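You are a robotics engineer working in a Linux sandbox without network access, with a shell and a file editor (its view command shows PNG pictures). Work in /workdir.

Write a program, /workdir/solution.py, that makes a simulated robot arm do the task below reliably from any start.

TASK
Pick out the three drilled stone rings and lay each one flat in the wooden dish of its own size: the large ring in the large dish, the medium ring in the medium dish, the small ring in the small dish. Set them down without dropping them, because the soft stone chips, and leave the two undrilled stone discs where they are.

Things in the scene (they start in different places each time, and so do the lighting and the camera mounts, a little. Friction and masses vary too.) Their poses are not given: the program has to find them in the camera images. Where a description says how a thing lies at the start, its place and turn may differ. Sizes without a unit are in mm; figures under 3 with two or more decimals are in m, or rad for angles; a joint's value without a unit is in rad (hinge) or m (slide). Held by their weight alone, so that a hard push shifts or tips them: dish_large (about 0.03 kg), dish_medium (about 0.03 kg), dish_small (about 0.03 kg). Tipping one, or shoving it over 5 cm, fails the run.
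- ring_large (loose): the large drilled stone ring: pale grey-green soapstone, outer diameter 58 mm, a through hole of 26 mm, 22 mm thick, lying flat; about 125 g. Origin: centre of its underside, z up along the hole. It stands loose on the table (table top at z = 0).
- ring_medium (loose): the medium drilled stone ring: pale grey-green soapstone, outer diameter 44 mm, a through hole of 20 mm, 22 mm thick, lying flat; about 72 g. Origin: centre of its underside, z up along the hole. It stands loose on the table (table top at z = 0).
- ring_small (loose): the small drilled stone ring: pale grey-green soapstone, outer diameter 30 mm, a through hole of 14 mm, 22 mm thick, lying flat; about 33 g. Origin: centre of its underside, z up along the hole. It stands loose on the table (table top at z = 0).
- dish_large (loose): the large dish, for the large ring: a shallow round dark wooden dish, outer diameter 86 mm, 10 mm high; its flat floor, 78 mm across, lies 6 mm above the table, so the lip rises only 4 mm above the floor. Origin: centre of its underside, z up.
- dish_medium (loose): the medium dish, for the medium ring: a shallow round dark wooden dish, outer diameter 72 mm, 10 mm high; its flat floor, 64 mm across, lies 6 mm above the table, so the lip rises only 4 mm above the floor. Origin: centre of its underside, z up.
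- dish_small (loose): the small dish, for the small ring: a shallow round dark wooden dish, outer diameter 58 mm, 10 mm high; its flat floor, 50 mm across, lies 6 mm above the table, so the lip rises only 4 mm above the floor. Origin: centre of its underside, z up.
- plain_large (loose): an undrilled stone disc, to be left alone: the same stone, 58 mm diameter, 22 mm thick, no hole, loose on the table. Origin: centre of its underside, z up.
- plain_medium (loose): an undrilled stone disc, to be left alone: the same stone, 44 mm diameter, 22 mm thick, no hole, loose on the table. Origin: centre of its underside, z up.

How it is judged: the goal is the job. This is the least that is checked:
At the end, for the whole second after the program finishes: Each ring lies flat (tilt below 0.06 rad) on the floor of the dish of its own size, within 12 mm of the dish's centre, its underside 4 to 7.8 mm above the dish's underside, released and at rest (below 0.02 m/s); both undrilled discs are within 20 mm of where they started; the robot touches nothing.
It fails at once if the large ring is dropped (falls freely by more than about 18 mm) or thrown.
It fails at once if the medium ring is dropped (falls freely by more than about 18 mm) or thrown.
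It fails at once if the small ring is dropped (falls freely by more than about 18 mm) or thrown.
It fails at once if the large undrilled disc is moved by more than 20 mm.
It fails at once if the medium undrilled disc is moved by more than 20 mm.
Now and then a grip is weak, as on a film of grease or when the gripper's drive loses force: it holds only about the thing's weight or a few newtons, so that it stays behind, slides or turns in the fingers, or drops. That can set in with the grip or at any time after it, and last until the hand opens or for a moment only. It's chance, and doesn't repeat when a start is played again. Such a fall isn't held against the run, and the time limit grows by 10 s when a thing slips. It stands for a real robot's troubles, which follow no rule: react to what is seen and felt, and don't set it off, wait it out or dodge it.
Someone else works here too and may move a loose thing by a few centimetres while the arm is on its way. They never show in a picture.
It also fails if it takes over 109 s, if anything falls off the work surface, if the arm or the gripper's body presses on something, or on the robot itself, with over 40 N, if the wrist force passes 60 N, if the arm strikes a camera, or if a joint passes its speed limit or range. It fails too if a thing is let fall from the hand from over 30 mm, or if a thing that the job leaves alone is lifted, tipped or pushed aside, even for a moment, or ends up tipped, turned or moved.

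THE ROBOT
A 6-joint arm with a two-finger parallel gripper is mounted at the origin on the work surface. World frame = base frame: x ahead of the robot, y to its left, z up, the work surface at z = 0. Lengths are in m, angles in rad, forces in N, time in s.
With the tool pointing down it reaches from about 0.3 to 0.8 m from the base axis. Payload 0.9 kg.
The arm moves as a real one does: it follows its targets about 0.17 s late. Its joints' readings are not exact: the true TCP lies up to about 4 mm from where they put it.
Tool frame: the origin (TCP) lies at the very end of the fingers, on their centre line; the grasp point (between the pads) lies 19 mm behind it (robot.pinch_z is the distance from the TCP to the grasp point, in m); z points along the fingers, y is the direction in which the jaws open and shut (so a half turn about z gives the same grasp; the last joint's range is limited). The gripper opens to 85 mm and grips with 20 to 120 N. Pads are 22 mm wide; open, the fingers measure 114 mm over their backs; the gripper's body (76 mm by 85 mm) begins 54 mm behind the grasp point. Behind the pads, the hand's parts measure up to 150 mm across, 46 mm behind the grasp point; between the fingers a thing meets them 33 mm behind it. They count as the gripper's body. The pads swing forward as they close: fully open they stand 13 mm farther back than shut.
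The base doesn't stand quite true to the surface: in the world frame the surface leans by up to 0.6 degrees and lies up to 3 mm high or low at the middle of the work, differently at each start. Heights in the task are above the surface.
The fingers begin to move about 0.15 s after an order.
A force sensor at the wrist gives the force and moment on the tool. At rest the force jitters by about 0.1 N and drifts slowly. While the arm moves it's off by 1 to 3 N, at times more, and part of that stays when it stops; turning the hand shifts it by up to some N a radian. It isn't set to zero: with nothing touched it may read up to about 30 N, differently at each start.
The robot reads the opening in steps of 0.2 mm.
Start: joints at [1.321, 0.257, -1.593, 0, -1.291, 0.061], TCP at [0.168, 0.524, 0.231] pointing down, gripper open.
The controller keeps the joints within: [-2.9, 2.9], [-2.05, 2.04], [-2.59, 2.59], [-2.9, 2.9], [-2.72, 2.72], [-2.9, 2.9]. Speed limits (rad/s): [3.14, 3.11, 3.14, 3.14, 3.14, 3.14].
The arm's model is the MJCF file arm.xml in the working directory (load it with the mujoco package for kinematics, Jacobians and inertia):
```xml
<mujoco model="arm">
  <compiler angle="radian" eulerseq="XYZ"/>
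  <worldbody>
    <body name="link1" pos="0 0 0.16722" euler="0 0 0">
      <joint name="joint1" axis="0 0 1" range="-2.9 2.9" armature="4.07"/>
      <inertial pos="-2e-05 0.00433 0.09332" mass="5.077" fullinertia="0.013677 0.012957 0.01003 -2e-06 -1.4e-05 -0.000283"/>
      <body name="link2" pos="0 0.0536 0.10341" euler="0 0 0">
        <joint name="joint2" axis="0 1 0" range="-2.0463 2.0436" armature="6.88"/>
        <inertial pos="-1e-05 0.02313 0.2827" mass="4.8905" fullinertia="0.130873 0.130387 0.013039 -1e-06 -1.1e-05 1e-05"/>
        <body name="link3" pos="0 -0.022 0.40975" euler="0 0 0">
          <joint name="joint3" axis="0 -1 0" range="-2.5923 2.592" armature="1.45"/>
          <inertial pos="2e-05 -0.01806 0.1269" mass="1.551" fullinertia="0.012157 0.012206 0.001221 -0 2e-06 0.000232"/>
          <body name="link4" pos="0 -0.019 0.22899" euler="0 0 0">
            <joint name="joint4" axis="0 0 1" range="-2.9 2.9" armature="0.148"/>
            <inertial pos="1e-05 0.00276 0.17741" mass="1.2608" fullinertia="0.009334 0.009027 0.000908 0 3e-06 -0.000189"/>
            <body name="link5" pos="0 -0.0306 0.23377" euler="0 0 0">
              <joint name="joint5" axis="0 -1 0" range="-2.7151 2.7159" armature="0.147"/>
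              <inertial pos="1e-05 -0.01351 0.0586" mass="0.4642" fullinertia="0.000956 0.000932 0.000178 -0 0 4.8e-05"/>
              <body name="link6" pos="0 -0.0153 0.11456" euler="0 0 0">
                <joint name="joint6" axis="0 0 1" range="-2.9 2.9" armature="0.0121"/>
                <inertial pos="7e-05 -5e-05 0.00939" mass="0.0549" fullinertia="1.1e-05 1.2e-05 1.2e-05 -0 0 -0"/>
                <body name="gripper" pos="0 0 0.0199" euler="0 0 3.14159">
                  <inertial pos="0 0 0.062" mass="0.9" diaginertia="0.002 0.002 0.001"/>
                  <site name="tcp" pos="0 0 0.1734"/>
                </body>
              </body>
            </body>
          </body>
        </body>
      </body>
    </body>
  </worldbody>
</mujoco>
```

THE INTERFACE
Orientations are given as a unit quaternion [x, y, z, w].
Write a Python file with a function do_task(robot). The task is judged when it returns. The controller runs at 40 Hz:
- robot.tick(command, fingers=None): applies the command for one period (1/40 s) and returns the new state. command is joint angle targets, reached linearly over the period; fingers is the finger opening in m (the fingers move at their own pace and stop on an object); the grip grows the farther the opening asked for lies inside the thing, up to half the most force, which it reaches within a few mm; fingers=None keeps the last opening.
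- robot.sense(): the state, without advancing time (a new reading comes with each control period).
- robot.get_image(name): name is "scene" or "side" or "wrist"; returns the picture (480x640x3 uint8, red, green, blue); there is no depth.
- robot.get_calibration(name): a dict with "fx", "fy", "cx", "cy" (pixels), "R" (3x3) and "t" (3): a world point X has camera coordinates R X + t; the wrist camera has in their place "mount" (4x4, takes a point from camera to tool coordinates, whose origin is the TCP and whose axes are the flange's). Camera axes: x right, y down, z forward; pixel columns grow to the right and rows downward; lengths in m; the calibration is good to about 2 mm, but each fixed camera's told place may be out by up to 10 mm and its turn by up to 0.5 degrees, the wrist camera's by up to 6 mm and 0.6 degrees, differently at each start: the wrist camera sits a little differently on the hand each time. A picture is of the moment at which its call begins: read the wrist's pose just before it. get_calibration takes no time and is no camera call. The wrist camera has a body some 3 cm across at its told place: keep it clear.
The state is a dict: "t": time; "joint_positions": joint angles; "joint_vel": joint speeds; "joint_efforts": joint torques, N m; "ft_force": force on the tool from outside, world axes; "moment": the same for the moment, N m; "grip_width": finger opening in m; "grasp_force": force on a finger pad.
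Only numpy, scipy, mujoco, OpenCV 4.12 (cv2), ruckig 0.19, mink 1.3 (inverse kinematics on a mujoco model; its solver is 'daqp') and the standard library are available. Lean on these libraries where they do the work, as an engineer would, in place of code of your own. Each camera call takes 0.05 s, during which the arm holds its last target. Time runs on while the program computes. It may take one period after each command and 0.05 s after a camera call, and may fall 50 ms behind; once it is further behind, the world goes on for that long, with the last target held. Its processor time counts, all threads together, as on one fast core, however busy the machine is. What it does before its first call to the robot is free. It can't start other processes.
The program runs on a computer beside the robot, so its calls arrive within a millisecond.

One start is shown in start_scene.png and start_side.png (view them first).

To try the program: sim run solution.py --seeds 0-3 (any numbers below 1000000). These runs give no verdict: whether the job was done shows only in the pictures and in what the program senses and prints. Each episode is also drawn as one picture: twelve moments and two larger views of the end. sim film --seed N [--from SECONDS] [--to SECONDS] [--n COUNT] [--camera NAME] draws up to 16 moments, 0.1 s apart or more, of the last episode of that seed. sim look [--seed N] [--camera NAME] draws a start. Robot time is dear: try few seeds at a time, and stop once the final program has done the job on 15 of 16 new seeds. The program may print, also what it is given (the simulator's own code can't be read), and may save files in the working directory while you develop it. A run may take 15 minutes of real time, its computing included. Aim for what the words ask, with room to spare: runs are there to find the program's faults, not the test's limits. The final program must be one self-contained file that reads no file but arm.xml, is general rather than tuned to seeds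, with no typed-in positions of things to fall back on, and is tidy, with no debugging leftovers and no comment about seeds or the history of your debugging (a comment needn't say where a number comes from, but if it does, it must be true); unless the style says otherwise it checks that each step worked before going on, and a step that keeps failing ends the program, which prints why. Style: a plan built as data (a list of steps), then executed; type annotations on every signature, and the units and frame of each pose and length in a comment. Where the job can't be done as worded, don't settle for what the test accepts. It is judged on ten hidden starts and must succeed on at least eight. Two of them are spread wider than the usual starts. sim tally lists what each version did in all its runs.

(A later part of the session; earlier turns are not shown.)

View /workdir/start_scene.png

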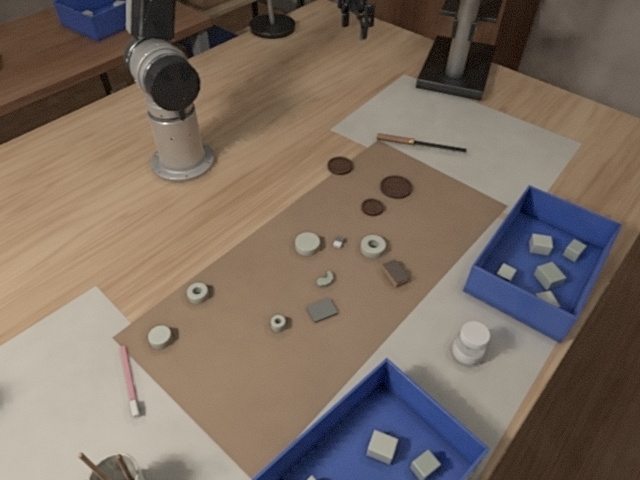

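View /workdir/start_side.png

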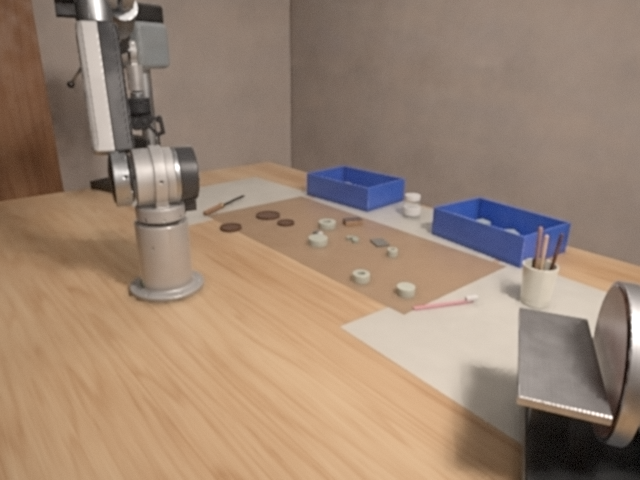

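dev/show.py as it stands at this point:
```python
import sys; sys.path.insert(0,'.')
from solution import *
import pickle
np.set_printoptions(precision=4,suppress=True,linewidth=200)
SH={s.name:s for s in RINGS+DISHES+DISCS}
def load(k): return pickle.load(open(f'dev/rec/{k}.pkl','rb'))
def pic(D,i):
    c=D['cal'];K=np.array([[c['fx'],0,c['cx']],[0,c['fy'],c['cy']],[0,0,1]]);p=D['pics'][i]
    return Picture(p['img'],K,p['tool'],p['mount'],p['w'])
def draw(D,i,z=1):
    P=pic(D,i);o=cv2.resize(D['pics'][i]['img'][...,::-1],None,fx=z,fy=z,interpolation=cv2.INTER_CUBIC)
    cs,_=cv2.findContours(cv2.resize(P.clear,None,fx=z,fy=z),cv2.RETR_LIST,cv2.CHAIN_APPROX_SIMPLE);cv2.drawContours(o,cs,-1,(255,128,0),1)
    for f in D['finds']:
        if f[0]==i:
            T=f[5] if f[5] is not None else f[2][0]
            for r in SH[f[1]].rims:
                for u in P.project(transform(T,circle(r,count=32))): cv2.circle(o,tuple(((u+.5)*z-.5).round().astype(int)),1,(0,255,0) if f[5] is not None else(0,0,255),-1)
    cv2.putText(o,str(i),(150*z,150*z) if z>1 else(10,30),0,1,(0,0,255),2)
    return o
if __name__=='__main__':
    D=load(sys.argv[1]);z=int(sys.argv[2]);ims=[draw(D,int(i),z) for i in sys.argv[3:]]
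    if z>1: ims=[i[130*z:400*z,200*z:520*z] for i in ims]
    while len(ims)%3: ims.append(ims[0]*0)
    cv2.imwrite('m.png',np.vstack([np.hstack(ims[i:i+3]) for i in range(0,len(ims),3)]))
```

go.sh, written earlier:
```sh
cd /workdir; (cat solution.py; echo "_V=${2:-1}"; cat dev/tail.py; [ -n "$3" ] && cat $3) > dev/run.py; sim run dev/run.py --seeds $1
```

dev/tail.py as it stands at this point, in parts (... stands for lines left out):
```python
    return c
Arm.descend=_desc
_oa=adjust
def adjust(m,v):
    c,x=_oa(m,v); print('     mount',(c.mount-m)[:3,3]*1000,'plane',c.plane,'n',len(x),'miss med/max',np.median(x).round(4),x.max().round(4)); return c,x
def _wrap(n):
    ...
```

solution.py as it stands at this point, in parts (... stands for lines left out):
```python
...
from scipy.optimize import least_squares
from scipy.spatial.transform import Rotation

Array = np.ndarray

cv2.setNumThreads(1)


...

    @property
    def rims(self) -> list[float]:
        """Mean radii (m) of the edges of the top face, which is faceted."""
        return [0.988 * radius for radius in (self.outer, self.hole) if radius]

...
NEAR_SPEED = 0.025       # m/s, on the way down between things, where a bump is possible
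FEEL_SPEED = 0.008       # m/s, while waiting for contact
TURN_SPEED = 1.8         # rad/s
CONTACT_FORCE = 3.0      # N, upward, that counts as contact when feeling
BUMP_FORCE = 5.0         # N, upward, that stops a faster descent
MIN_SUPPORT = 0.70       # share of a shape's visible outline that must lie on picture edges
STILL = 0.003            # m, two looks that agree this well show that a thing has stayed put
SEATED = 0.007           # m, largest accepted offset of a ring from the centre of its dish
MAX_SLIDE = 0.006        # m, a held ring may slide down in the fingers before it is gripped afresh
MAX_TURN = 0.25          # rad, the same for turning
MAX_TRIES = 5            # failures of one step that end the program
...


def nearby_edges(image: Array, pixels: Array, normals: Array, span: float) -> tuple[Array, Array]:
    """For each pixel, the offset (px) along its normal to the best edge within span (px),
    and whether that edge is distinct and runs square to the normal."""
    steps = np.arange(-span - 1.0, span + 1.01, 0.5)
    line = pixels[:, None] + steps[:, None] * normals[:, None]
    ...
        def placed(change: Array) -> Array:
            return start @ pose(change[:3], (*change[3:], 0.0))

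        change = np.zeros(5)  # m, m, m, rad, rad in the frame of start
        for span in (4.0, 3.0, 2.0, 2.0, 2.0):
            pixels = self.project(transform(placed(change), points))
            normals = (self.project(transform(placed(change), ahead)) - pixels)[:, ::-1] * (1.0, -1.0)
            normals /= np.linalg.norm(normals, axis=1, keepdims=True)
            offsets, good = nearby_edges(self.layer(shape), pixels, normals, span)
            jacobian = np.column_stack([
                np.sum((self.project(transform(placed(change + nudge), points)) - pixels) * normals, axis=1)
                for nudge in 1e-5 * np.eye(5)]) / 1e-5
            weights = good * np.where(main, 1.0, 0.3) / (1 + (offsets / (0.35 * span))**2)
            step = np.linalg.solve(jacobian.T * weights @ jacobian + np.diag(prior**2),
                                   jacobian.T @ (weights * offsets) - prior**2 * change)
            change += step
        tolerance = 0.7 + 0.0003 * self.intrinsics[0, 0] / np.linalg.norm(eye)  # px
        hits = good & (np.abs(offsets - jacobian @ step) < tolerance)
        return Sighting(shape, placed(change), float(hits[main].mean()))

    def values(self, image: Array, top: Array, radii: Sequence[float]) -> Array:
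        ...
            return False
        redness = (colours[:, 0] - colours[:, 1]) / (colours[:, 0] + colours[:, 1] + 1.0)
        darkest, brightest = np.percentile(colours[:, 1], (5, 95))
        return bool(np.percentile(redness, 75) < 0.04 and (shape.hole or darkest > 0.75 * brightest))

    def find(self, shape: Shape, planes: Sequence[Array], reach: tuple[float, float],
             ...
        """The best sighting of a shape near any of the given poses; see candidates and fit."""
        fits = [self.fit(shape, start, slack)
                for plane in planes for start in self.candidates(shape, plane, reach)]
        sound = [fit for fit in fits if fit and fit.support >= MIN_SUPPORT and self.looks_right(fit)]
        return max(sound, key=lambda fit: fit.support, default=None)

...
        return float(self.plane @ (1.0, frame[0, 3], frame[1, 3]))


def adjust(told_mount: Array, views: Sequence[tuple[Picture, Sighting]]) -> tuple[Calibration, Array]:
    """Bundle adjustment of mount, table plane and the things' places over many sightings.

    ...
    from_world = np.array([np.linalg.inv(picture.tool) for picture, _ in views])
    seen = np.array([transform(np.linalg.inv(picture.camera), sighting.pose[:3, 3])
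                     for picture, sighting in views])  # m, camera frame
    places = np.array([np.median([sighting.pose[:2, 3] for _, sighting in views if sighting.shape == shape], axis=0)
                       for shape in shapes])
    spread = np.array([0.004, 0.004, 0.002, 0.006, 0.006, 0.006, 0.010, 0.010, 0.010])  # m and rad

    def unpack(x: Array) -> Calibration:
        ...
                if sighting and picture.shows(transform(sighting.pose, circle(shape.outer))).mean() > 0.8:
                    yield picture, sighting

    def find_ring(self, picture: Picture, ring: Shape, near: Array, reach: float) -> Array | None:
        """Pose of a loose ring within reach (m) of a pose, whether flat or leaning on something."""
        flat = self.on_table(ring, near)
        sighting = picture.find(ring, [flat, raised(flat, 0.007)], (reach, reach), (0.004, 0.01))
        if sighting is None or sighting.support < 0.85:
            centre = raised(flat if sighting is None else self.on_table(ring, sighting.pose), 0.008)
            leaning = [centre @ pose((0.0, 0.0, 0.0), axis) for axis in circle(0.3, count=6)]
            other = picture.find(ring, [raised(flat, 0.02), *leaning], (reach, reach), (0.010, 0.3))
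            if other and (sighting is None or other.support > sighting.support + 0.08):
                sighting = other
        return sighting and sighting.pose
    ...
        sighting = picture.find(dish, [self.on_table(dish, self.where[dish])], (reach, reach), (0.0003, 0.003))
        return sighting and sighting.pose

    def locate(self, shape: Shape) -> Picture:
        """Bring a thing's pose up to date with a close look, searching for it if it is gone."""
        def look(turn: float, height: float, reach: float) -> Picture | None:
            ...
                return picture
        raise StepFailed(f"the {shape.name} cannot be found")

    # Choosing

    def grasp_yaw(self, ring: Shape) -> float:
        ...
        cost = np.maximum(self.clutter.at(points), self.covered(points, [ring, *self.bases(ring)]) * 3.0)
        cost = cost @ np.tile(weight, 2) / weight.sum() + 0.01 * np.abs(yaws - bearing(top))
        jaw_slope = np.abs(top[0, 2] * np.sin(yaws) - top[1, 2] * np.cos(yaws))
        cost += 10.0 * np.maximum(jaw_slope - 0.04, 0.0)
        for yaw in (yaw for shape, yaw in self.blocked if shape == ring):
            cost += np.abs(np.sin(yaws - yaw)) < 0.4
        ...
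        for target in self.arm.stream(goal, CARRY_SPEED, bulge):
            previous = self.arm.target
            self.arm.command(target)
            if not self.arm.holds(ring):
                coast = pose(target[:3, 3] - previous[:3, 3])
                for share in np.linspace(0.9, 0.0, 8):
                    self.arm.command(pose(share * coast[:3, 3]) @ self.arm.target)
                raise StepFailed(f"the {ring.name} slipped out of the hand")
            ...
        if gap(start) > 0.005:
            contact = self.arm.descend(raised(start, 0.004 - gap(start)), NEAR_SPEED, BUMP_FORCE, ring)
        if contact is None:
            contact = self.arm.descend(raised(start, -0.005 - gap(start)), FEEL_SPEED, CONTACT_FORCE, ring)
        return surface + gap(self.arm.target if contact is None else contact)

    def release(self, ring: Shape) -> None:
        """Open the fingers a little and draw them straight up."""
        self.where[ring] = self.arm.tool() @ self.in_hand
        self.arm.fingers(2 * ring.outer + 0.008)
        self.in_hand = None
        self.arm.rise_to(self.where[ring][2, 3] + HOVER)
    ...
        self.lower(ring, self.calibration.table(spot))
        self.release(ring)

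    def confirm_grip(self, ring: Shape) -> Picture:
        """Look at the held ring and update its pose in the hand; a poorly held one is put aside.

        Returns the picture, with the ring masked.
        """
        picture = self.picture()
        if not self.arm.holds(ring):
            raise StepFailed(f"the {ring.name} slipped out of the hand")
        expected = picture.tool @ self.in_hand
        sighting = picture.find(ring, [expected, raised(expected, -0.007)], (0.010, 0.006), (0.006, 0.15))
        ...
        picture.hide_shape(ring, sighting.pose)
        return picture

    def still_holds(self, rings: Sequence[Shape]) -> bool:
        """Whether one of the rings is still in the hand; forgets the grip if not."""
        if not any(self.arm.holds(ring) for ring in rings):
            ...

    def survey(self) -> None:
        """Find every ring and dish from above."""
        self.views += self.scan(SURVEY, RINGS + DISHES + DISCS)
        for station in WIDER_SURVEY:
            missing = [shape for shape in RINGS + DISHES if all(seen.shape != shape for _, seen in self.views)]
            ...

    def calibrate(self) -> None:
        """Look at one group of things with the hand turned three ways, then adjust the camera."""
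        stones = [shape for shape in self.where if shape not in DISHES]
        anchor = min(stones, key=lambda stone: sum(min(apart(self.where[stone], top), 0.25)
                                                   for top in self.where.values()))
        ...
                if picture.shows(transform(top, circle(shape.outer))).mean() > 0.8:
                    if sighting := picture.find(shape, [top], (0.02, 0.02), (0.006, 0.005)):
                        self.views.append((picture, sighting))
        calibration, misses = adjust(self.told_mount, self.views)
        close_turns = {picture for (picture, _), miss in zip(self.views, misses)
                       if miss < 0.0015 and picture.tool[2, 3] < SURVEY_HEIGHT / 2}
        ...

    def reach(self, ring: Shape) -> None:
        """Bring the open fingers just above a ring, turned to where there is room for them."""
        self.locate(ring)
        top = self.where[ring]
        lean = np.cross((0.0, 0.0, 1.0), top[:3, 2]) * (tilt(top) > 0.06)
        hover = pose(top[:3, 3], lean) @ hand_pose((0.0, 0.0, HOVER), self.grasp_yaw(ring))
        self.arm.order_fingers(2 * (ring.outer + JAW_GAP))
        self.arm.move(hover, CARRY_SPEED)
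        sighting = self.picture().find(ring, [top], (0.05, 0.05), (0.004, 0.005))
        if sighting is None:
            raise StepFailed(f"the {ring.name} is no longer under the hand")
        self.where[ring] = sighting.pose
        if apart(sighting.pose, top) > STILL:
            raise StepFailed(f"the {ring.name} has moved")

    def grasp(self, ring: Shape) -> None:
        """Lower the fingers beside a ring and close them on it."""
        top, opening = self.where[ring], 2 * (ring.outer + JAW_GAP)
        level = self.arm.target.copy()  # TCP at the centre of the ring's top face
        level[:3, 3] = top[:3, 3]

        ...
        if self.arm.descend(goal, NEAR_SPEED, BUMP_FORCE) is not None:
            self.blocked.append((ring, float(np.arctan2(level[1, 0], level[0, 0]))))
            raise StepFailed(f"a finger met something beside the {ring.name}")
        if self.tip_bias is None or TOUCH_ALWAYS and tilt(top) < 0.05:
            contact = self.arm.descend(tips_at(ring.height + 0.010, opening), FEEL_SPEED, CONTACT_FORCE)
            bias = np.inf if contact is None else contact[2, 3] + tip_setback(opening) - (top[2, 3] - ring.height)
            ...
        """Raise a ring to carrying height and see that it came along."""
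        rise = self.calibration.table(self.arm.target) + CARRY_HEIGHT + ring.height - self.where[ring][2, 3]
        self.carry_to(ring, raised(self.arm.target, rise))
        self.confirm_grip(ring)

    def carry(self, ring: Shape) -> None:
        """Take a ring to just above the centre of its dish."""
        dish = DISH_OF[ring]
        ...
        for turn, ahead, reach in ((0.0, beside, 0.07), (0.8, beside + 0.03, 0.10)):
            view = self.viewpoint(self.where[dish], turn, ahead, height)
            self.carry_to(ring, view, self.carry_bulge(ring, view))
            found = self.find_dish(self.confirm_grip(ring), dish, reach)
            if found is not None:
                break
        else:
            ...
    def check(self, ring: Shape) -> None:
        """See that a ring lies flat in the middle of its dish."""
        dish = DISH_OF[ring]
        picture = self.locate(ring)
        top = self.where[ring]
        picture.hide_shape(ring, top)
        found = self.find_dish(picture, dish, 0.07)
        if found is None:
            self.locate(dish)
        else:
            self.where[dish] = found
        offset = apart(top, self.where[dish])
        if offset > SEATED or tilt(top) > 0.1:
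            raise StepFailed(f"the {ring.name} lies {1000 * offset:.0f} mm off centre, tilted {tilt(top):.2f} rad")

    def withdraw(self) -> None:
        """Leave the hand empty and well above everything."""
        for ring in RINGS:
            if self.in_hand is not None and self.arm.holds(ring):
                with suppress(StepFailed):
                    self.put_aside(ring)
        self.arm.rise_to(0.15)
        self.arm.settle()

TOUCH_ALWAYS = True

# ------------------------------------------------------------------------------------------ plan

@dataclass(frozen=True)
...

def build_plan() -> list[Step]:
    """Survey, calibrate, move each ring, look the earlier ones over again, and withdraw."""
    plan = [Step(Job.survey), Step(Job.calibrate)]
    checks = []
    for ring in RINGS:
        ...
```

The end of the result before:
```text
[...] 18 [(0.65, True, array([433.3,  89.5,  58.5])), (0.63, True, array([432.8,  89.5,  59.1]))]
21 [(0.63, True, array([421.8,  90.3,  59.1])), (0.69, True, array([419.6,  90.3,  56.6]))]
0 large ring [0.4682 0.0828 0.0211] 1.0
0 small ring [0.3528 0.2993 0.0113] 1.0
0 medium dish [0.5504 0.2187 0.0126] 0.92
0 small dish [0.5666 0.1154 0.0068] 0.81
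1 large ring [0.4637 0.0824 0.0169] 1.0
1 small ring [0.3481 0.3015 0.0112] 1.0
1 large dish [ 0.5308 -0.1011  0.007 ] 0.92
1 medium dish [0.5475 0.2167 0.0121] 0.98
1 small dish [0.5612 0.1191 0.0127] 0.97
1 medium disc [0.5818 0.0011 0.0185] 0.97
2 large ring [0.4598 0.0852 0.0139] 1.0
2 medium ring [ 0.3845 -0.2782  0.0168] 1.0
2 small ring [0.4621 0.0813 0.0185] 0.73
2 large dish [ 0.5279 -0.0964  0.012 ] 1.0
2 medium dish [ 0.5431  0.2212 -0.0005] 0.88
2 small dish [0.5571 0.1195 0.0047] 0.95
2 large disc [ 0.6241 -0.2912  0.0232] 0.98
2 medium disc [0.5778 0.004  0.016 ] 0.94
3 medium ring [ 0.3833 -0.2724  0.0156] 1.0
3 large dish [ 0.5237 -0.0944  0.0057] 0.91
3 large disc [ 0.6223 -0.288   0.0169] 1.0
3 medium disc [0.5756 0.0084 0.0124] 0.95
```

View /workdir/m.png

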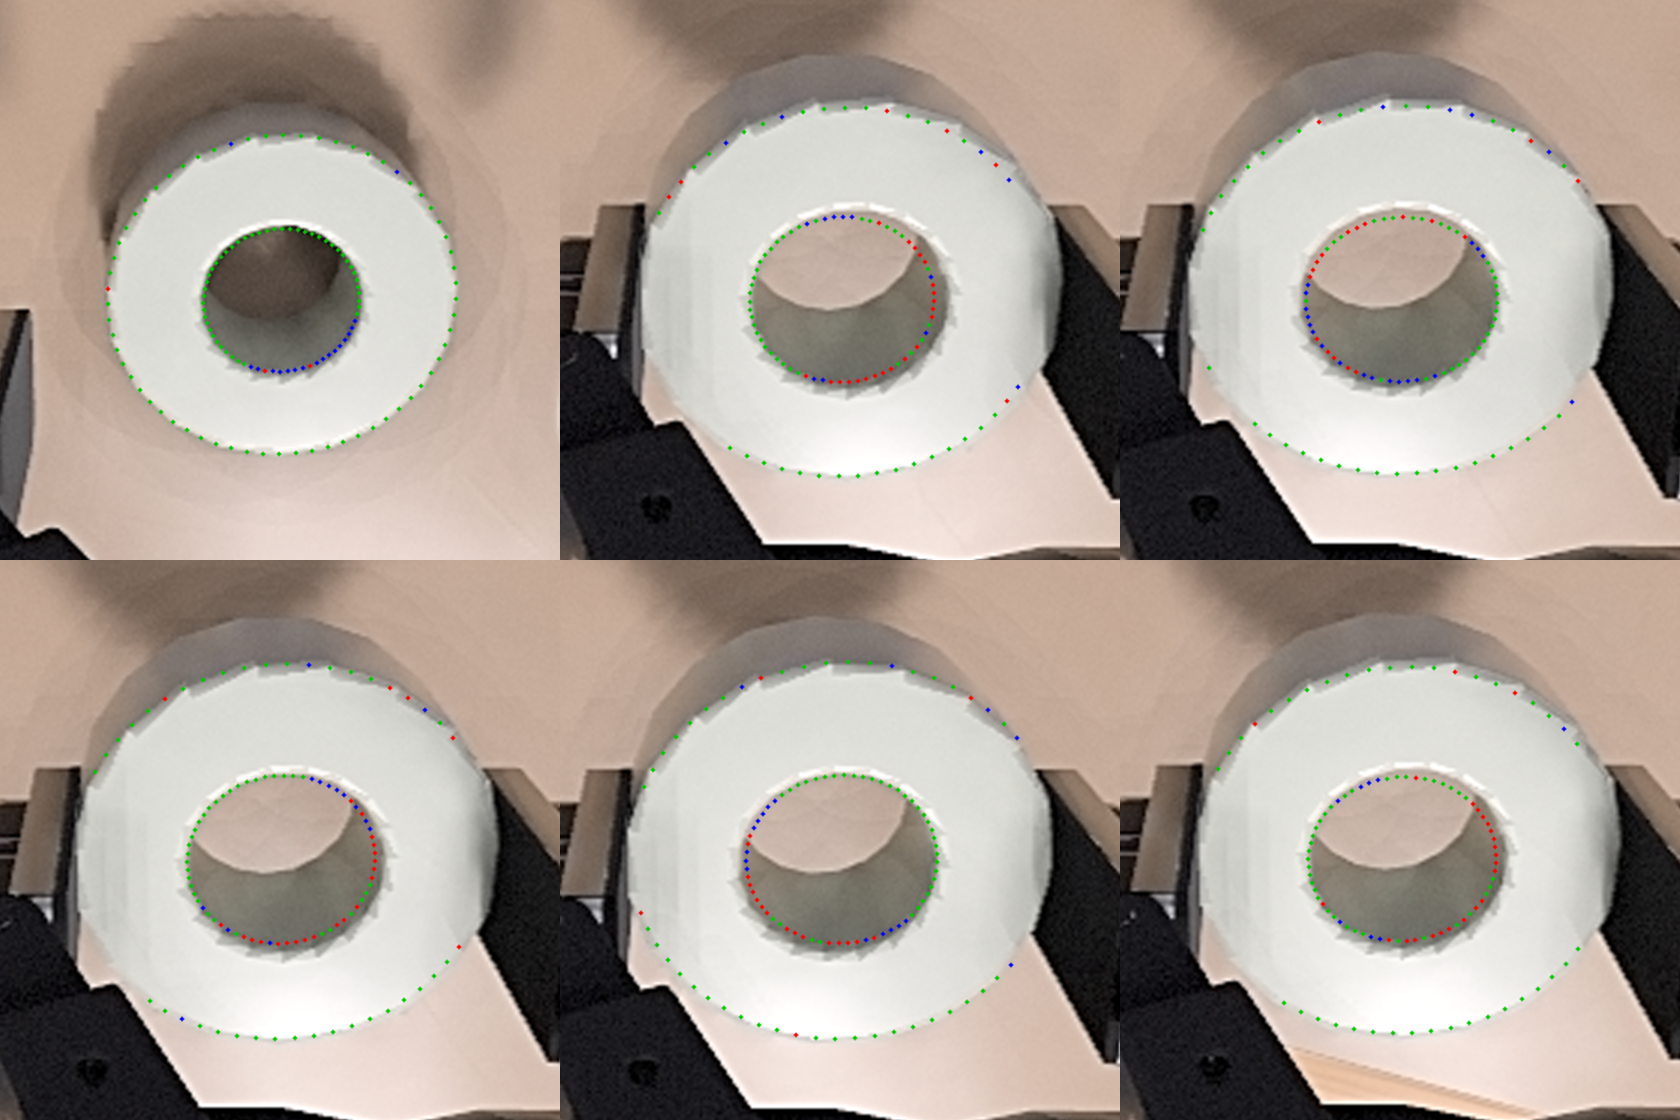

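```bash
cd /workdir; python - <<'E'
exec(open('dev/ed.py').read())
span('        """Mean radii (m) of the edges','\n\nRINGS','''        """Apparent radii (m) of the edges of the top face, which are faceted and chamfered."""
        return [0.988 * self.outer + OFF[0], *([self.hole + OFF[1]] if self.hole else [])]
''')
rep("Array = np.ndarray\n","Array = np.ndarray\nOFF=[0,0.0003,1.3,1.2]\n")
rep('''            normals /= np.linalg.norm(normals, axis=1, keepdims=True)
            offsets, good = nearby_edges(self.layer(shape), pixels, normals, span)''','''            normals /= np.linalg.norm(normals, axis=1, keepdims=True)
            offsets, good = nearby_edges(self.layer(shape), pixels, grain * normals, span)''')
rep("for nudge in 1e-5 * np.eye(5)]) / 1e-5","for nudge in 1e-5 * np.eye(5)]) / (1e-5 * grain)")
rep("        change = np.zeros(5)","        grain = max(1.0, OFF[2] * 0.0006 * self.intrinsics[0, 0] / np.linalg.norm(eye))  # px, unit of the edge search\n        change = np.zeros(5)")
span("        tolerance = 0.7","        return Sighting(shape, placed","        hits = good & (np.abs(offsets - jacobian @ step) < OFF[3])\n")
rep('''"""For each pixel, the offset (px) along its normal to the best edge within span (px),
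    and whether that edge is distinct and runs square to the normal."""''','''"""For each pixel, the offset along its normal to the best edge within span (both in lengths
    of the normal), and whether that edge is distinct and runs square to the normal."""''')
rep("np.percentile(redness, 75)","np.percentile(redness, 85)")
save()
E
cat > dev/t4.py <<'E'
import sys; sys.path.insert(0,'dev')
from show import *
import solution as S
D=load(11)
for off in([0,0,1.3,1.2],[0,.0003,1.3,1.2],[0,.0006,1.3,1.2],[-.0002,.0005,1.3,1.2],[.0002,.0004,1.3,1.2],[0,.0004,1.7,1.2],[0,.0004,1.3,1.0]):
  S.OFF[:]=off;r=[]
  for i in(7,8,9,12,15,18,21):
    P=pic(D,i);f=[f for f in D['finds'] if f[0]==i][0];sh=SH[f[1]]
    fs=[P.fit(sh,st,f[4]) for pl in f[2] for st in P.candidates(sh,pl,f[3])]
    b=max([x for x in fs if x],key=lambda x:x.support);T=np.linalg.inv(P.tool)@b.pose
    r.append((round(b.support,2),(b.pose[2,3]*1000).round(1).item()) if i<9 else (round(b.support,2),*(T[:3,3]*1000).round(1).tolist(),round(tilt(T),2)))
  print(off,r)
E
python dev/t4.py
```

```text
[0, 0, 1.3, 1.2] [(1.0, 16.8), (0.98, 16.5), (0.91, 1.9, 0.4, -16.7, 0.03), (0.92, 1.8, 0.4, -16.5, 0.04), (0.91, 1.1, 0.4, -15.2, 0.04), (0.89, 1.8, 0.5, -16.1, 0.05), (0.85, 1.9, 0.5, -16.1, 0.03)]
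[0, 0.0003, 1.3, 1.2] [(1.0, 16.1), (1.0, 16.1), (0.98, 1.3, 0.6, -15.5, 0.02), (0.94, 1.4, 0.5, -15.6, 0.03), (0.98, 1.3, 0.6, -15.6, 0.03), (0.98, 1.4, 0.5, -15.6, 0.03), (0.93, 1.4, 0.6, -15.3, 0.02)]
[0, 0.0006, 1.3, 1.2] [(1.0, 15.3), (1.0, 15.5), (0.99, 0.7, 0.7, -14.5, 0.02), (0.97, 0.8, 0.7, -14.7, 0.03), (1.0, 0.6, 0.7, -14.5, 0.03), (0.98, 0.7, 0.7, -14.4, 0.04), (0.96, 0.7, 0.7, -14.2, 0.02)]
[-0.0002, 0.0005, 1.3, 1.2] [(1.0, 16.8), (1.0, 16.6), (0.98, 1.2, 0.6, -15.3, 0.02), (0.97, 1.3, 0.5, -15.5, 0.03), (0.99, 1.1, 0.6, -15.4, 0.02), (0.98, 1.2, 0.6, -15.2, 0.04), (0.96, 1.2, 0.6, -15.1, 0.02)]
[0.0002, 0.0004, 1.3, 1.2] [(1.0, 14.6), (1.0, 15.0), (0.97, 0.8, 0.7, -14.7, 0.02), (0.94, 0.8, 0.7, -14.7, 0.03), (0.96, 0.8, 0.7, -14.7, 0.03), (0.97, 0.9, 0.7, -14.8, 0.03), (0.93, 0.9, 0.7, -14.5, 0.02)]
[0, 0.0004, 1.7, 1.2] [(1.0, 15.8), (1.0, 15.8), (1.0, 1.0, 0.6, -15.1, 0.02), (0.97, 1.1, 0.6, -15.3, 0.03), (0.99, 1.0, 0.6, -15.2, 0.03), (0.99, 1.2, 0.6, -15.3, 0.04), (0.95, 1.0, 0.6, -14.8, 0.02)]
[0, 0.0004, 1.3, 1.0] [(1.0, 15.8), (1.0, 15.9), (0.92, 1.1, 0.6, -15.1, 0.02), (0.92, 1.2, 0.6, -15.3, 0.03), (0.92, 1.0, 0.6, -15.1, 0.03), (0.96, 1.2, 0.6, -15.3, 0.03), (0.89, 1.1, 0.6, -14.9, 0.02)]
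```

```bash
cd /workdir; python - <<'E'
exec(open('dev/ed.py').read())
rep("OFF=[0,0.0003,1.3,1.2]\n","")
rep("0.988 * self.outer + OFF[0], *([self.hole + OFF[1]]","0.988 * self.outer - 0.0002, *([self.hole + 0.0005]")
rep("OFF[2] * 0.0006 *","0.0009 *"); rep("< OFF[3])","< 1.2)")
rep("MIN_SUPPORT = 0.70       # share of a shape's visible outline that must lie on picture edges\n",
"STONE_SUPPORT = 0.78     # share of a stone's visible outline that must lie on picture edges\nDISH_SUPPORT = 0.68      # the same for a dish, whose outline fades in glare\n")
rep('''        sound = [fit for fit in fits if fit and fit.support >= MIN_SUPPORT and self.looks_right(fit)]''',
'''        needed = DISH_SUPPORT if shape in DISHES else STONE_SUPPORT
        sound = [fit for fit in fits if fit and fit.support >= needed and self.looks_right(fit)]''')
rep("CONTACT_FORCE = 3.0","CONTACT_FORCE = 2.2")
rep("-0.005 - gap(start)","-0.006 - gap(start)")
rep("self.arm.fingers(2 * ring.outer + 0.008)","self.arm.fingers(2 * ring.outer + 0.005)")
rep("sighting.support < 0.85","sighting.support < 0.93"); rep("sighting.support + 0.08","sighting.support + 0.05")
rep(" or TOUCH_ALWAYS and tilt(top) < 0.05",""); rep("\nTOUCH_ALWAYS = True\n","\n")
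rep('''    places = np.array([np.median([sighting.pose[:2, 3] for _, sighting in views if sighting.shape == shape], axis=0)
                       for shape in shapes])
''','''    places = np.array([guesses[shape][:2, 3] for shape in shapes])  # m, world frame
''')
rep("def adjust(told_mount: Array, views: Sequence[tuple[Picture, Sighting]]) -> tuple[Calibration, Array]:",
"def adjust(told_mount: Array, guesses: dict[Shape, Array],\n           views: Sequence[tuple[Picture, Sighting]]) -> tuple[Calibration, Array]:")
rep("adjust(self.told_mount, self.views)","adjust(self.told_mount, self.where, self.views)")
rep("self.views += self.scan(SURVEY, RINGS + DISHES + DISCS)","self.views = list(self.scan(SURVEY, RINGS + DISHES + DISCS))")
rep("stones = [shape for shape in self.where if shape not in DISHES]","stones = [disc for disc in DISCS if disc in self.where] or RINGS")
rep("plan = [Step(Job.survey), Step(Job.calibrate)]","survey = Step(Job.survey)\n    plan = [survey, Step(Job.calibrate, if_empty=(survey,))]")
span("    def locate(self","    # Choosing",'''    def look_at(self, shape: Shape, turn: float = 0.0, height: float = LOOK_HEIGHT,
                reach: float = 0.07) -> Picture | None:
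        """Look for a thing within reach (m) of its last place and note its pose; see viewpoint."""
        self.travel(self.viewpoint(self.where[shape], turn, height=height))
        picture = self.picture()
        self.clutter.update(picture)
        found = (self.find_ring if shape in RINGS else self.find_dish)(picture, shape, reach)
        if found is None:
            return None
        self.where[shape] = found
        return picture

    def locate(self, shape: Shape) -> Picture:
        """Bring a thing's pose up to date with a close look, searching for it if it is gone."""
        before = self.where[shape]
        picture = self.look_at(shape)
        if picture and apart(before, self.where[shape]) < 0.025:
            return picture
        if picture or self.look_at(shape, 1.0, 0.18, 0.15):
            if picture := self.look_at(shape) or self.look_at(shape, 1.0):
                return picture
        for _, sighting in self.scan(SURVEY + WIDER_SURVEY, [shape]):
            self.where[shape] = sighting.pose
            if picture := self.look_at(shape):
                return picture
        raise StepFailed(f"the {shape.name} cannot be found")

''')
rep('''ring: Shape, near: Array, reach: float) -> Array | None:
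        """Pose of a loose ring within reach (m) of a pose, whether flat or leaning on something."""
        flat = self.on_table(ring, near)''','''ring: Shape, reach: float) -> Array | None:
        """Pose of a loose ring within reach (m) of its last place, flat or leaning on something."""
        flat = self.on_table(ring, self.where[ring])''')
span("    def confirm_grip","    def still_holds",'''    def inspect_grip(self, ring: Shape) -> Picture:
        """Look at the held ring and update its pose in the hand; if that fails it is put aside.

        Returns the picture, with the ring masked.
        """
        picture = self.picture()
        if not self.arm.holds(ring):
            raise StepFailed(f"the {ring.name} slipped out of the hand")
        expected = picture.tool @ self.in_hand
        turned = [expected @ pose((0.0, 0.0, -0.005), angle * expected[:3, :3].T @ picture.tool[:3, 1])
                  for angle in (-0.3, 0.0, 0.3)]
        sighting = (picture.find(ring, [expected], (0.008, 0.005), (0.006, 0.15))
                    or picture.find(ring, [*turned, raised(expected, -0.011)], (0.010, 0.005), (0.006, 0.15)))
        if sighting is None:
            self.put_aside(ring)
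            raise StepFailed(f"the {ring.name} is not seen lying in the fingers")
        self.in_hand = np.linalg.inv(picture.tool) @ sighting.pose
        picture.hide_shape(ring, sighting.pose)
        return picture

''')
rep('''        self.confirm_grip(ring)

    def carry(''','''        gripped = self.in_hand
        self.inspect_grip(ring)
        if self.in_hand[2, 3] - gripped[2, 3] > MAX_SLIDE or tilt(self.in_hand) > MAX_TURN:
            self.put_aside(ring)
            raise StepFailed(f"the {ring.name} slid or turned in the fingers")

    def carry(''')
s=s.replace("confirm_grip","inspect_grip")
span("        self.locate(ring)\n        top = self.where[ring]\n        lean","    def grasp(self",'''        self.locate(ring)
        self.arm.order_fingers(2 * (ring.outer + JAW_GAP))
        for _ in range(2):
            top = self.where[ring]
            lean = np.cross((0.0, 0.0, 1.0), top[:3, 2]) * (tilt(top) > LEANING)  # rad, world frame
            hover = pose(top[:3, 3], lean) @ hand_pose((0.0, 0.0, HOVER), self.grasp_yaw(ring))
            self.arm.move(hover, CARRY_SPEED)
            sighting = self.picture().find(ring, [top], (0.05, 0.05), (0.004, 0.1))
            if sighting is None:
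                raise StepFailed(f"the {ring.name} is no longer under the hand")
            self.where[ring] = sighting.pose
            if apart(sighting.pose, top) > STILL:
                raise StepFailed(f"the {ring.name} has moved")
            if tilt(np.linalg.inv(hover) @ sighting.pose) < LEANING:
                break

''')
rep("cost += 10.0 * np.maximum(jaw_slope - 0.04, 0.0)","cost += 10.0 * np.maximum(jaw_slope - 0.04, 0.0) * (tilt(top) > LEANING)")
rep("MAX_SLIDE = 0.006 ","LEANING = 0.12           # rad, tilt above which a ring counts as leaning on something\nMAX_SLIDE = 0.006 ")
rep("tilt(top) > 0.1:","tilt(top) > LEANING:")
rep('''        if not self.arm.holds(ring):
            self.arm.fingers(opening)
            raise StepFailed(f"the fingers did not close on the {ring.name}")''','''        if not self.arm.holds(ring) or self.arm.state["grasp_force"] < MIN_GRIP_FORCE:
            self.arm.fingers(opening)
            raise StepFailed(f"the fingers did not close firmly on the {ring.name}")''')
rep("STONE_SUPPORT = 0.78","MIN_GRIP_FORCE = 15.0    # N, on a pad, for a grip to count\nSTONE_SUPPORT = 0.78")
save()
E
sed -i 's/def adjust(m,v)/def adjust(m,g,v)/; s/_oa(m,v)/_oa(m,g,v)/' dev/tail.py; bash dev/go.sh 2,11,12 | grep -v "pic [456] "
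```

```text
seed 2: ran (88.26 s, 1.48 s of it while the program computed)
  peaks (forces smoothed over 0.04 s; joint_speed as a share of its limit): {'wrist_N': 28.24, 'joint_speed': 0.65}; upsets: ['ring_large was moved 19 mm at 8.5 s']
  printed:
    0.0 survey
    6.6 calibrate
         mount [ 4.885   1.8311 -0.0903] plane [-0.0022  0.0023  0.0083] n 28 miss med/max 0.0004 0.0193
    12.4 reach large ring
         pic 7 large ring (array([483.6, 195.9,  23. ]), 0.0, 1.0)
         pic 8 large ring (array([483.4, 195.6,  22. ]), 0.003, 0.97)
    15.4 grasp large ring
         descend 0.025 goal 4.2 contact False f -0.8 0.4 -0.6
         descend 0.008 goal -19.9 contact -6.6 f -0.3 10.5 10.5
         bias 0.003260399829627194 w 0.056337 gf 63.672799933701754
    19.7 lift large ring
         pic 9 large ring (array([484.3, 196. ,  62. ]), 0.01, 0.93)
         in_hand [  0.8   0.8 -16.6] 0.01
    20.5 carry large ring
         pic 10 large ring (array([ 342.1, -237.1,   59. ]), 0.033, 0.89)
         pic 10 large dish None
         pic 11 large ring (array([ 300.8, -303.7,   58.7]), 0.032, 0.83)
         pic 11 large dish (array([ 405.6, -281. ,    6.5]), 0.0, 0.76)
         pic 12 large ring (array([ 404.6, -281.5,   58.8]), 0.019, 0.88)
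         pic 12 large dish (array([ 407. , -280.7,    6.5]), 0.0, 0.89)
         in_hand [  0.8   0.6 -16.9] 0.019
    25.5 set_down large ring
         descend 0.025 goal 12.1 contact False f -0.6 0.5 -0.3
         descend 0.008 goal 2.1 contact 7.4 f -0.0 10.8 10.8
    29.1 check large ring
         pic 13 large ring (array([ 406.2, -281.1,   25.7]), 0.0, 0.96)
         pic 13 large dish None
         pic 14 large dish None
         pic 15 large dish None
         pic 19 large dish (array([ 406.9, -281. ,    6.7]), 0.001, 0.72)
         offset large ring [-0.7 -0.1 18.9] 0.0
    38.9 reach medium ring
         pic 20 medium ring (array([520.8, -91.5,  19.8]), 0.001, 0.95)
         pic 21 medium ring (array([520.8, -91.7,  19. ]), 0.014, 0.98)
    42.0 grasp medium ring
         descend 0.025 goal 5.1 contact False f -0.1 0.6 0.3
         bias 0.003260399829627194 w 0.041989 gf 56.819898057729006
    44.0 lift medium ring
         pic 22 medium ring (array([521.1, -92.1,  58.2]), 0.024, 0.93)
         in_hand [ -0.1   0.9 -12.9] 0.024
    44.9 carry medium ring
         pic 23 medium ring (array([476.9,  62.1,  63.7]), 0.028, 0.86)
         pic 23 medium dish (array([545.5,  73.6,  10. ]), 0.0, 0.86)
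         pic 24 medium ring (array([544.7,  73.7,  62.1]), 0.019, 0.9)
         pic 24 medium dish (array([545.3,  73.4,   9.7]), 0.0, 0.92)
         in_hand [ -0.2   1.  -13.3] 0.019
    47.7 set_down medium ring
         descend 0.025 goal 19.2 contact False f -0.5 0.5 -0.1
         descend 0.008 goal 9.2 contact 13.2 f -0.0 8.9 8.8
    51.4 check medium ring
         pic 25 medium ring (array([546.7,  74.7,  28.6]), 0.0, 0.94)
         pic 25 medium dish (array([545.6,  73.8,  10. ]), 0.001, 0.89)
         offset medium ring [ 1.2  0.9 18.6] 0.0
    52.4 reach small ring
         pic 26 small ring (array([ 454.4, -448.1,   16. ]), 0.001, 0.93)
         pic 26 small ring (array([ 454.8, -447.9,   18.3]), 0.248, 0.94)
         pic 27 small ring (array([ 452.5, -447.5,   14.1]), 0.034, 0.84)
    55.6 grasp small ring
         descend 0.025 goal 1.8 contact False f -0.7 0.7 0.0
         bias 0.003260399829627194 w 0.027852000000000002 gf 57.94269930571318
    57.6 lift small ring
         pic 28 small ring None
         pic 28 small ring None
         descend 0.025 goal 9.8 contact False f -0.2 0.7 0.1
         descend 0.008 goal -0.2 contact 2.4 f -0.2 7.9 7.8
    62.9 s, lift small ring: the small ring is not seen lying in the fingers
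    62.9 reach small ring
         pic 29 small ring (array([ 453. , -433.2,   17.1]), 0.001, 0.95)
         pic 30 small ring (array([ 452.2, -433.5,   15.8]), 0.013, 0.91)
    65.6 grasp small ring
         descend 0.025 goal 3.5 contact False f -0.3 0.5 0.0
         bias 0.003260399829627194 w 0.028063 gf 57.890280559659004
    67.6 lift small ring
         pic 31 small ring (array([ 452.7, -433.9,   57.5]), 0.043, 0.83)
         in_hand [  0.8   0.6 -13.7] 0.043
    68.4 carry small ring
         pic 32 small ring (array([535.4, 246.8,  61.8]), 0.047, 0.79)
         pic 32 small dish (array([582. , 271.6,  11.7]), 0.0, 0.83)
         pic 33 small ring (array([581.3, 271.8,  61.6]), 0.059, 0.83)
         pic 33 small dish (array([581.7, 271.1,  11.4]), 0.0, 0.95)
         in_hand [ -0.6   1.2 -11.2] 0.06
    73.1 set_down small ring
         descend 0.025 goal 23.3 contact False f -0.7 0.6 -0.4
         descend 0.008 goal 13.3 contact 15.2 f 0.0 7.1 6.9
    77.0 check small ring
         pic 34 small ring (array([584.3, 272.2,  28.9]), 0.001, 0.95)
         pic 34 small dish (array([582. , 270.9,  11.6]), 0.0, 0.75)
         offset small ring [ 2.3  1.3 17.3] 0.001
    78.0 check medium ring
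         pic 35 medium ring (array([546.6,  74.5,  27.4]), 0.0, 0.91)
         pic 35 medium ring (array([546.8,  75. ,  29.4]), 0.072, 0.95)
         pic 35 medium dish (array([545.6,  73.9,  10. ]), 0.001, 0.94)
         offset medium ring [ 1.   0.6 17.4] 0.0
    79.3 check large ring
         pic 36 large ring (array([ 406.2, -281. ,   25.6]), 0.001, 0.97)
         pic 36 large dish None
         pic 37 large dish None
         pic 38 large dish (array([ 406.2, -279.9,    6.6]), 0.0, 0.72)
         pic 39 large dish None
         pic 40 large dish (array([ 406.6, -279.8,    6.8]), 0.001, 0.88)
         offset large ring [-0.4 -1.2 18.8] 0.001
    85.9 withdraw
    Done at 86.9 s: each ring was seen lying in its dish.
    rec 396491
seed 11: ran (64.42 s, 1.19 s of it while the program computed)
  peaks (forces smoothed over 0.04 s; joint_speed as a share of its limit): {'wrist_N': 33.7, 'joint_speed': 0.65}
  printed:
    0.0 survey
    6.6 calibrate
         mount [ 4.7417  1.3128 -0.1786] plane [-0.0048  0.0033 -0.0019] n 27 miss med/max 0.0003 0.0008
    12.1 reach large ring
         pic 7 large ring (array([467.2,  89. ,  16.7]), 0.001, 1.0)
         pic 8 large ring (array([466.6,  88.6,  16.4]), 0.009, 1.0)
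    14.8 grasp large ring
         descend 0.025 goal -1.3 contact False f -0.9 0.1 -0.8
         descend 0.008 goal -25.4 contact -10.3 f -0.2 12.0 12.0
         bias 0.005042429996108735 w 0.055915 gf 63.65059196949005
    18.8 lift large ring
         pic 9 large ring (array([468. ,  88.4,  58.5]), 0.042, 0.95)
         in_hand [  1.3   0.6 -15.2] 0.041
    19.6 carry large ring
         pic 10 large ring (array([455.1, -79. ,  59.9]), 0.007, 0.95)
         pic 10 large dish (array([532.3, -92.5,   7.7]), 0.001, 1.0)
         pic 11 large ring (array([531.5, -92.3,  59.6]), 0.005, 0.97)
         pic 11 large dish (array([532.1, -93.1,   7.3]), 0.0, 0.92)
         in_hand [  1.3   0.7 -15.4] 0.004
    22.2 set_down large ring
         descend 0.025 goal 14.4 contact False f -0.2 0.6 0.2
         descend 0.008 goal 4.4 contact 8.4 f -0.5 8.9 8.9
    26.0 check large ring
         pic 12 large ring (array([532.8, -92.4,  24.5]), 0.001, 1.0)
         pic 12 large dish (array([532.4, -92.5,   7.5]), 0.0, 0.95)
         offset large ring [ 0.4  0.2 17. ] 0.001
    27.0 reach medium ring
         pic 13 medium ring (array([ 390.9, -271.7,   16.5]), 0.001, 0.98)
         pic 14 medium ring (array([ 389.6, -272.2,   15. ]), 0.008, 1.0)
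    29.7 grasp medium ring
         descend 0.025 goal 2.9 contact False f -0.3 0.6 0.2
         bias 0.005042429996108735 w 0.0422 gf 56.08865546062589
    31.7 lift medium ring
    32.3 s, lift medium ring: the medium ring slipped out of the hand
    32.3 reach medium ring
         pic 15 medium ring (array([ 389.9, -270.4,   17.2]), 0.001, 1.0)
         pic 16 medium ring (array([ 388.4, -270.9,   15. ]), 0.006, 1.0)
    34.8 grasp medium ring
         descend 0.025 goal 2.9 contact False f -0.4 0.6 -0.1
         bias 0.005042429996108735 w 0.041356000000000004 gf 61.12950844690204
    36.9 lift medium ring
         pic 17 medium ring (array([ 388.4, -271.5,   58.6]), 0.022, 0.94)
         in_hand [  0.3   0.8 -12.7] 0.023
    37.7 carry medium ring
         pic 18 medium ring (array([490.2, 197. ,  59.6]), 0.016, 0.98)
         pic 18 medium dish (array([550.6, 223.8,   7. ]), 0.0, 1.0)
         pic 19 medium ring (array([549.8, 224.4,  59.3]), 0.046, 0.98)
         pic 19 medium dish (array([550.5, 223.2,   6.7]), 0.0, 0.92)
         in_hand [  0.3   0.8 -13. ] 0.046
    41.4 set_down medium ring
         descend 0.025 goal 17.0 contact False f -0.5 0.4 -0.2
         descend 0.008 goal 7.0 contact 8.9 f -0.1 9.3 9.2
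    45.4 check medium ring
         pic 20 medium ring (array([550.5, 225. ,  22.2]), 0.001, 1.0)
         pic 20 medium dish (array([550.6, 223.6,   6.9]), 0.0, 0.97)
         offset medium ring [-0.1  1.4 15.2] 0.001
    46.4 reach small ring
         pic 21 small ring (array([353.7, 307.3,  13.2]), 0.001, 0.98)
         pic 22 small ring (array([351.6, 306.2,  11.2]), 0.026, 0.98)
    48.9 grasp small ring
         descend 0.025 goal 0.7 contact False f -0.4 0.3 -0.3
         bias 0.005042429996108735 w 0.028063 gf 57.44034234434366
    50.9 lift small ring
         pic 23 small ring (array([352.3, 305.2,  58.4]), 0.005, 0.88)
         in_hand [  0.7   1.1 -12.1] 0.006
    51.7 carry small ring
         pic 24 small ring (array([513.6, 113.6,  59.5]), 0.02, 0.94)
         pic 24 small dish (array([564. , 124.2,   7.1]), 0.0, 1.0)
         pic 25 small ring (array([563.5, 124.2,  59.1]), 0.027, 0.94)
         pic 25 small dish (array([563.3, 123.7,   7. ]), 0.0, 1.0)
         in_hand [  0.7   1.  -12.3] 0.027
    54.5 set_down small ring
         descend 0.025 goal 17.3 contact False f -0.4 0.4 -0.1
         descend 0.008 goal 7.3 contact 9.1 f -0.1 8.7 8.6
    58.5 check small ring
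         pic 26 small ring (array([564.5, 124.8,  21.9]), 0.001, 0.99)
         pic 26 small dish (array([563.8, 124. ,   7.1]), 0.0, 0.95)
         offset small ring [ 0.8  0.8 14.8] 0.001
    59.5 check medium ring
         pic 27 medium ring (array([550.6, 225. ,  22.2]), 0.001, 1.0)
         pic 27 medium dish (array([550.6, 223.6,   6.9]), 0.0, 0.98)
         offset medium ring [-0.   1.5 15.3] 0.001
    60.5 check large ring
         pic 28 large ring (array([532.8, -92.4,  24.4]), 0.001, 0.99)
         pic 28 large dish (array([532.4, -92.5,   7.5]), 0.0, 0.98)
         offset large ring [ 0.5  0.2 16.9] 0.001
    62.1 withdraw
    Done at 63.1 s: each ring was seen lying in its dish.
    rec 370004
seed 12: ran (68.96 s, 1.23 s of it while the program computed)
  peaks (forces smoothed over 0.04 s; joint_speed as a share of its limit): {'wrist_N': 25.87, 'joint_speed': 0.56}
  printed:
    0.0 survey
    6.6 calibrate
         mount [-1.6196  1.5931  0.1498] plane [ 0.004   0.0034 -0.0034] n 21 miss med/max 0.0002 0.0004
    12.6 reach large ring
         pic 7 large ring (array([ 551.8, -377.1,   29.8]), 0.002, 0.99)
         pic 8 large ring (array([ 551.5, -376.8,   30. ]), 0.007, 0.96)
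    16.1 grasp large ring
         descend 0.025 goal 12.2 contact False f -0.4 0.6 0.2
         descend 0.008 goal -11.8 contact -2.9 f -0.2 6.7 6.7
         bias -0.0011293807755735526 w 0.056337 gf 63.7360124476254
    20.8 lift large ring
    21.4 s, lift large ring: the large ring slipped out of the hand
    21.4 reach large ring
         pic 9 large ring (array([ 551.3, -378.1,   29.8]), 0.001, 0.99)
         pic 10 large ring (array([ 550.9, -377.8,   30. ]), 0.009, 0.97)
    24.1 grasp large ring
         descend 0.025 goal 9.1 contact False f -0.2 1.1 0.2
         bias -0.0011293807755735526 w 0.055493 gf 60.956887789070606
    26.3 lift large ring
         pic 11 large ring (array([ 549.7, -377.1,   66.3]), 0.011, 0.91)
         in_hand [ -0.6   0.8 -19.3] 0.01
    27.1 carry large ring
         pic 12 large ring (array([434.1, -79.6,  68.8]), 0.006, 0.82)
         pic 12 large dish (array([514.3, -90.8,  16.5]), 0.001, 0.95)
         pic 13 large ring (array([514. , -90. ,  69.2]), 0.016, 0.91)
         pic 13 large dish (array([514. , -91.5,  16.1]), 0.0, 0.97)
         in_hand [ -0.5   0.8 -20.1] 0.016
    30.3 set_down large ring
         descend 0.025 goal 18.9 contact False f -0.1 0.8 0.6
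         descend 0.008 goal 8.9 contact 13.9 f -0.5 9.5 9.5
    34.0 check large ring
         pic 14 large ring (array([514.6, -90.8,  34.6]), 0.001, 0.96)
         pic 14 large dish (array([514.2, -90.9,  16.4]), 0.001, 0.92)
         offset large ring [ 0.4  0.1 18.2] 0.001
    35.0 reach medium ring
         pic 15 medium ring (array([ 694.3, -191.2,   28.8]), 0.001, 0.99)
         pic 16 medium ring (array([ 693.9, -190. ,   29.1]), 0.017, 0.98)
    38.2 grasp medium ring
         descend 0.025 goal 10.8 contact False f -0.1 0.8 0.1
         bias -0.0011293807755735526 w 0.041989 gf 57.87075877189636
    40.4 lift medium ring
         pic 17 medium ring (array([ 692.7, -189.2,   66.4]), 0.015, 0.98)
         in_hand [ -0.6   1.  -17.1] 0.016
    41.1 carry medium ring
         pic 18 medium ring (array([423.1, 295. ,  69.1]), 0.013, 0.93)
         pic 18 medium dish (array([475.7, 336.4,  14.9]), 0.0, 0.98)
         pic 19 medium ring (array([474.2, 336.5,  67.7]), 0.013, 0.93)
         pic 19 medium dish (array([475.6, 335.6,  14.5]), 0.0, 1.0)
         in_hand [ -0.5   1.3 -18.1] 0.013
    45.2 set_down medium ring
         descend 0.025 goal 19.1 contact False f -0.3 0.6 -0.2
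         descend 0.008 goal 9.1 contact 13.3 f -0.1 8.1 8.1
    49.0 check medium ring
         pic 20 medium ring (array([475.9, 337.1,  31.7]), 0.0, 0.99)
         pic 20 medium dish (array([475.7, 336.2,  14.8]), 0.0, 1.0)
         offset medium ring [ 0.2  0.9 16.9] 0.0
    50.0 reach small ring
         pic 21 small ring (array([524.5, 208.1,  25.2]), 0.001, 1.0)
         pic 22 small ring (array([525.1, 207. ,  23.3]), 0.011, 0.97)
    52.8 grasp small ring
         descend 0.025 goal 6.7 contact False f -0.3 0.7 0.2
         bias -0.0011293807755735526 w 0.028063 gf 57.74305745959282
    55.0 lift small ring
         pic 23 small ring (array([525.7, 207.1,  66.5]), 0.025, 0.88)
         in_hand [  0.4   1.  -17.2] 0.026
    55.8 carry small ring
         pic 24 small ring (array([508.1,  54.5,  69.3]), 0.04, 0.84)
         pic 24 small dish (array([558.8,  62. ,  16. ]), 0.0, 0.98)
         pic 25 small ring (array([558. ,  61.8,  67.8]), 0.043, 0.9)
         pic 25 small dish (array([557.9,  61.3,  15.7]), 0.0, 1.0)
         in_hand [  0.7   0.9 -17.1] 0.043
    58.4 set_down small ring
         descend 0.025 goal 21.5 contact False f -0.5 1.0 0.2
         descend 0.008 goal 11.5 contact 14.2 f -0.4 7.6 7.6
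    62.4 check small ring
         pic 26 small ring (array([560.4,  61.5,  31.4]), 0.0, 0.98)
         pic 26 small dish (array([558.5,  61.8,  15.9]), 0.0, 0.98)
         offset small ring [ 2.  -0.2 15.5] 0.0
    63.4 check medium ring
         pic 27 medium ring (array([475.9, 337.1,  31.6]), 0.0, 0.99)
         pic 27 medium dish (array([475.7, 336.2,  14.8]), 0.0, 1.0)
         offset medium ring [ 0.2  0.9 16.8] 0.0
    64.8 check large ring
         pic 28 large ring (array([514.5, -90.8,  34.2]), 0.001, 0.96)
         pic 28 large dish (array([514.2, -91.1,  16.4]), 0.001, 0.91)
         offset large ring [ 0.3  0.3 17.8] 0.001
    66.7 withdraw
    Done at 67.6 s: each ring was seen lying in its dish.
    rec 390291
seed 2 drawn, picture: /workdir/pics/film_9_2.png
seed 11 drawn, picture: /workdir/pics/film_9_11.png
seed 12 drawn, picture: /workdir/pics/film_9_12.png
3 run
```

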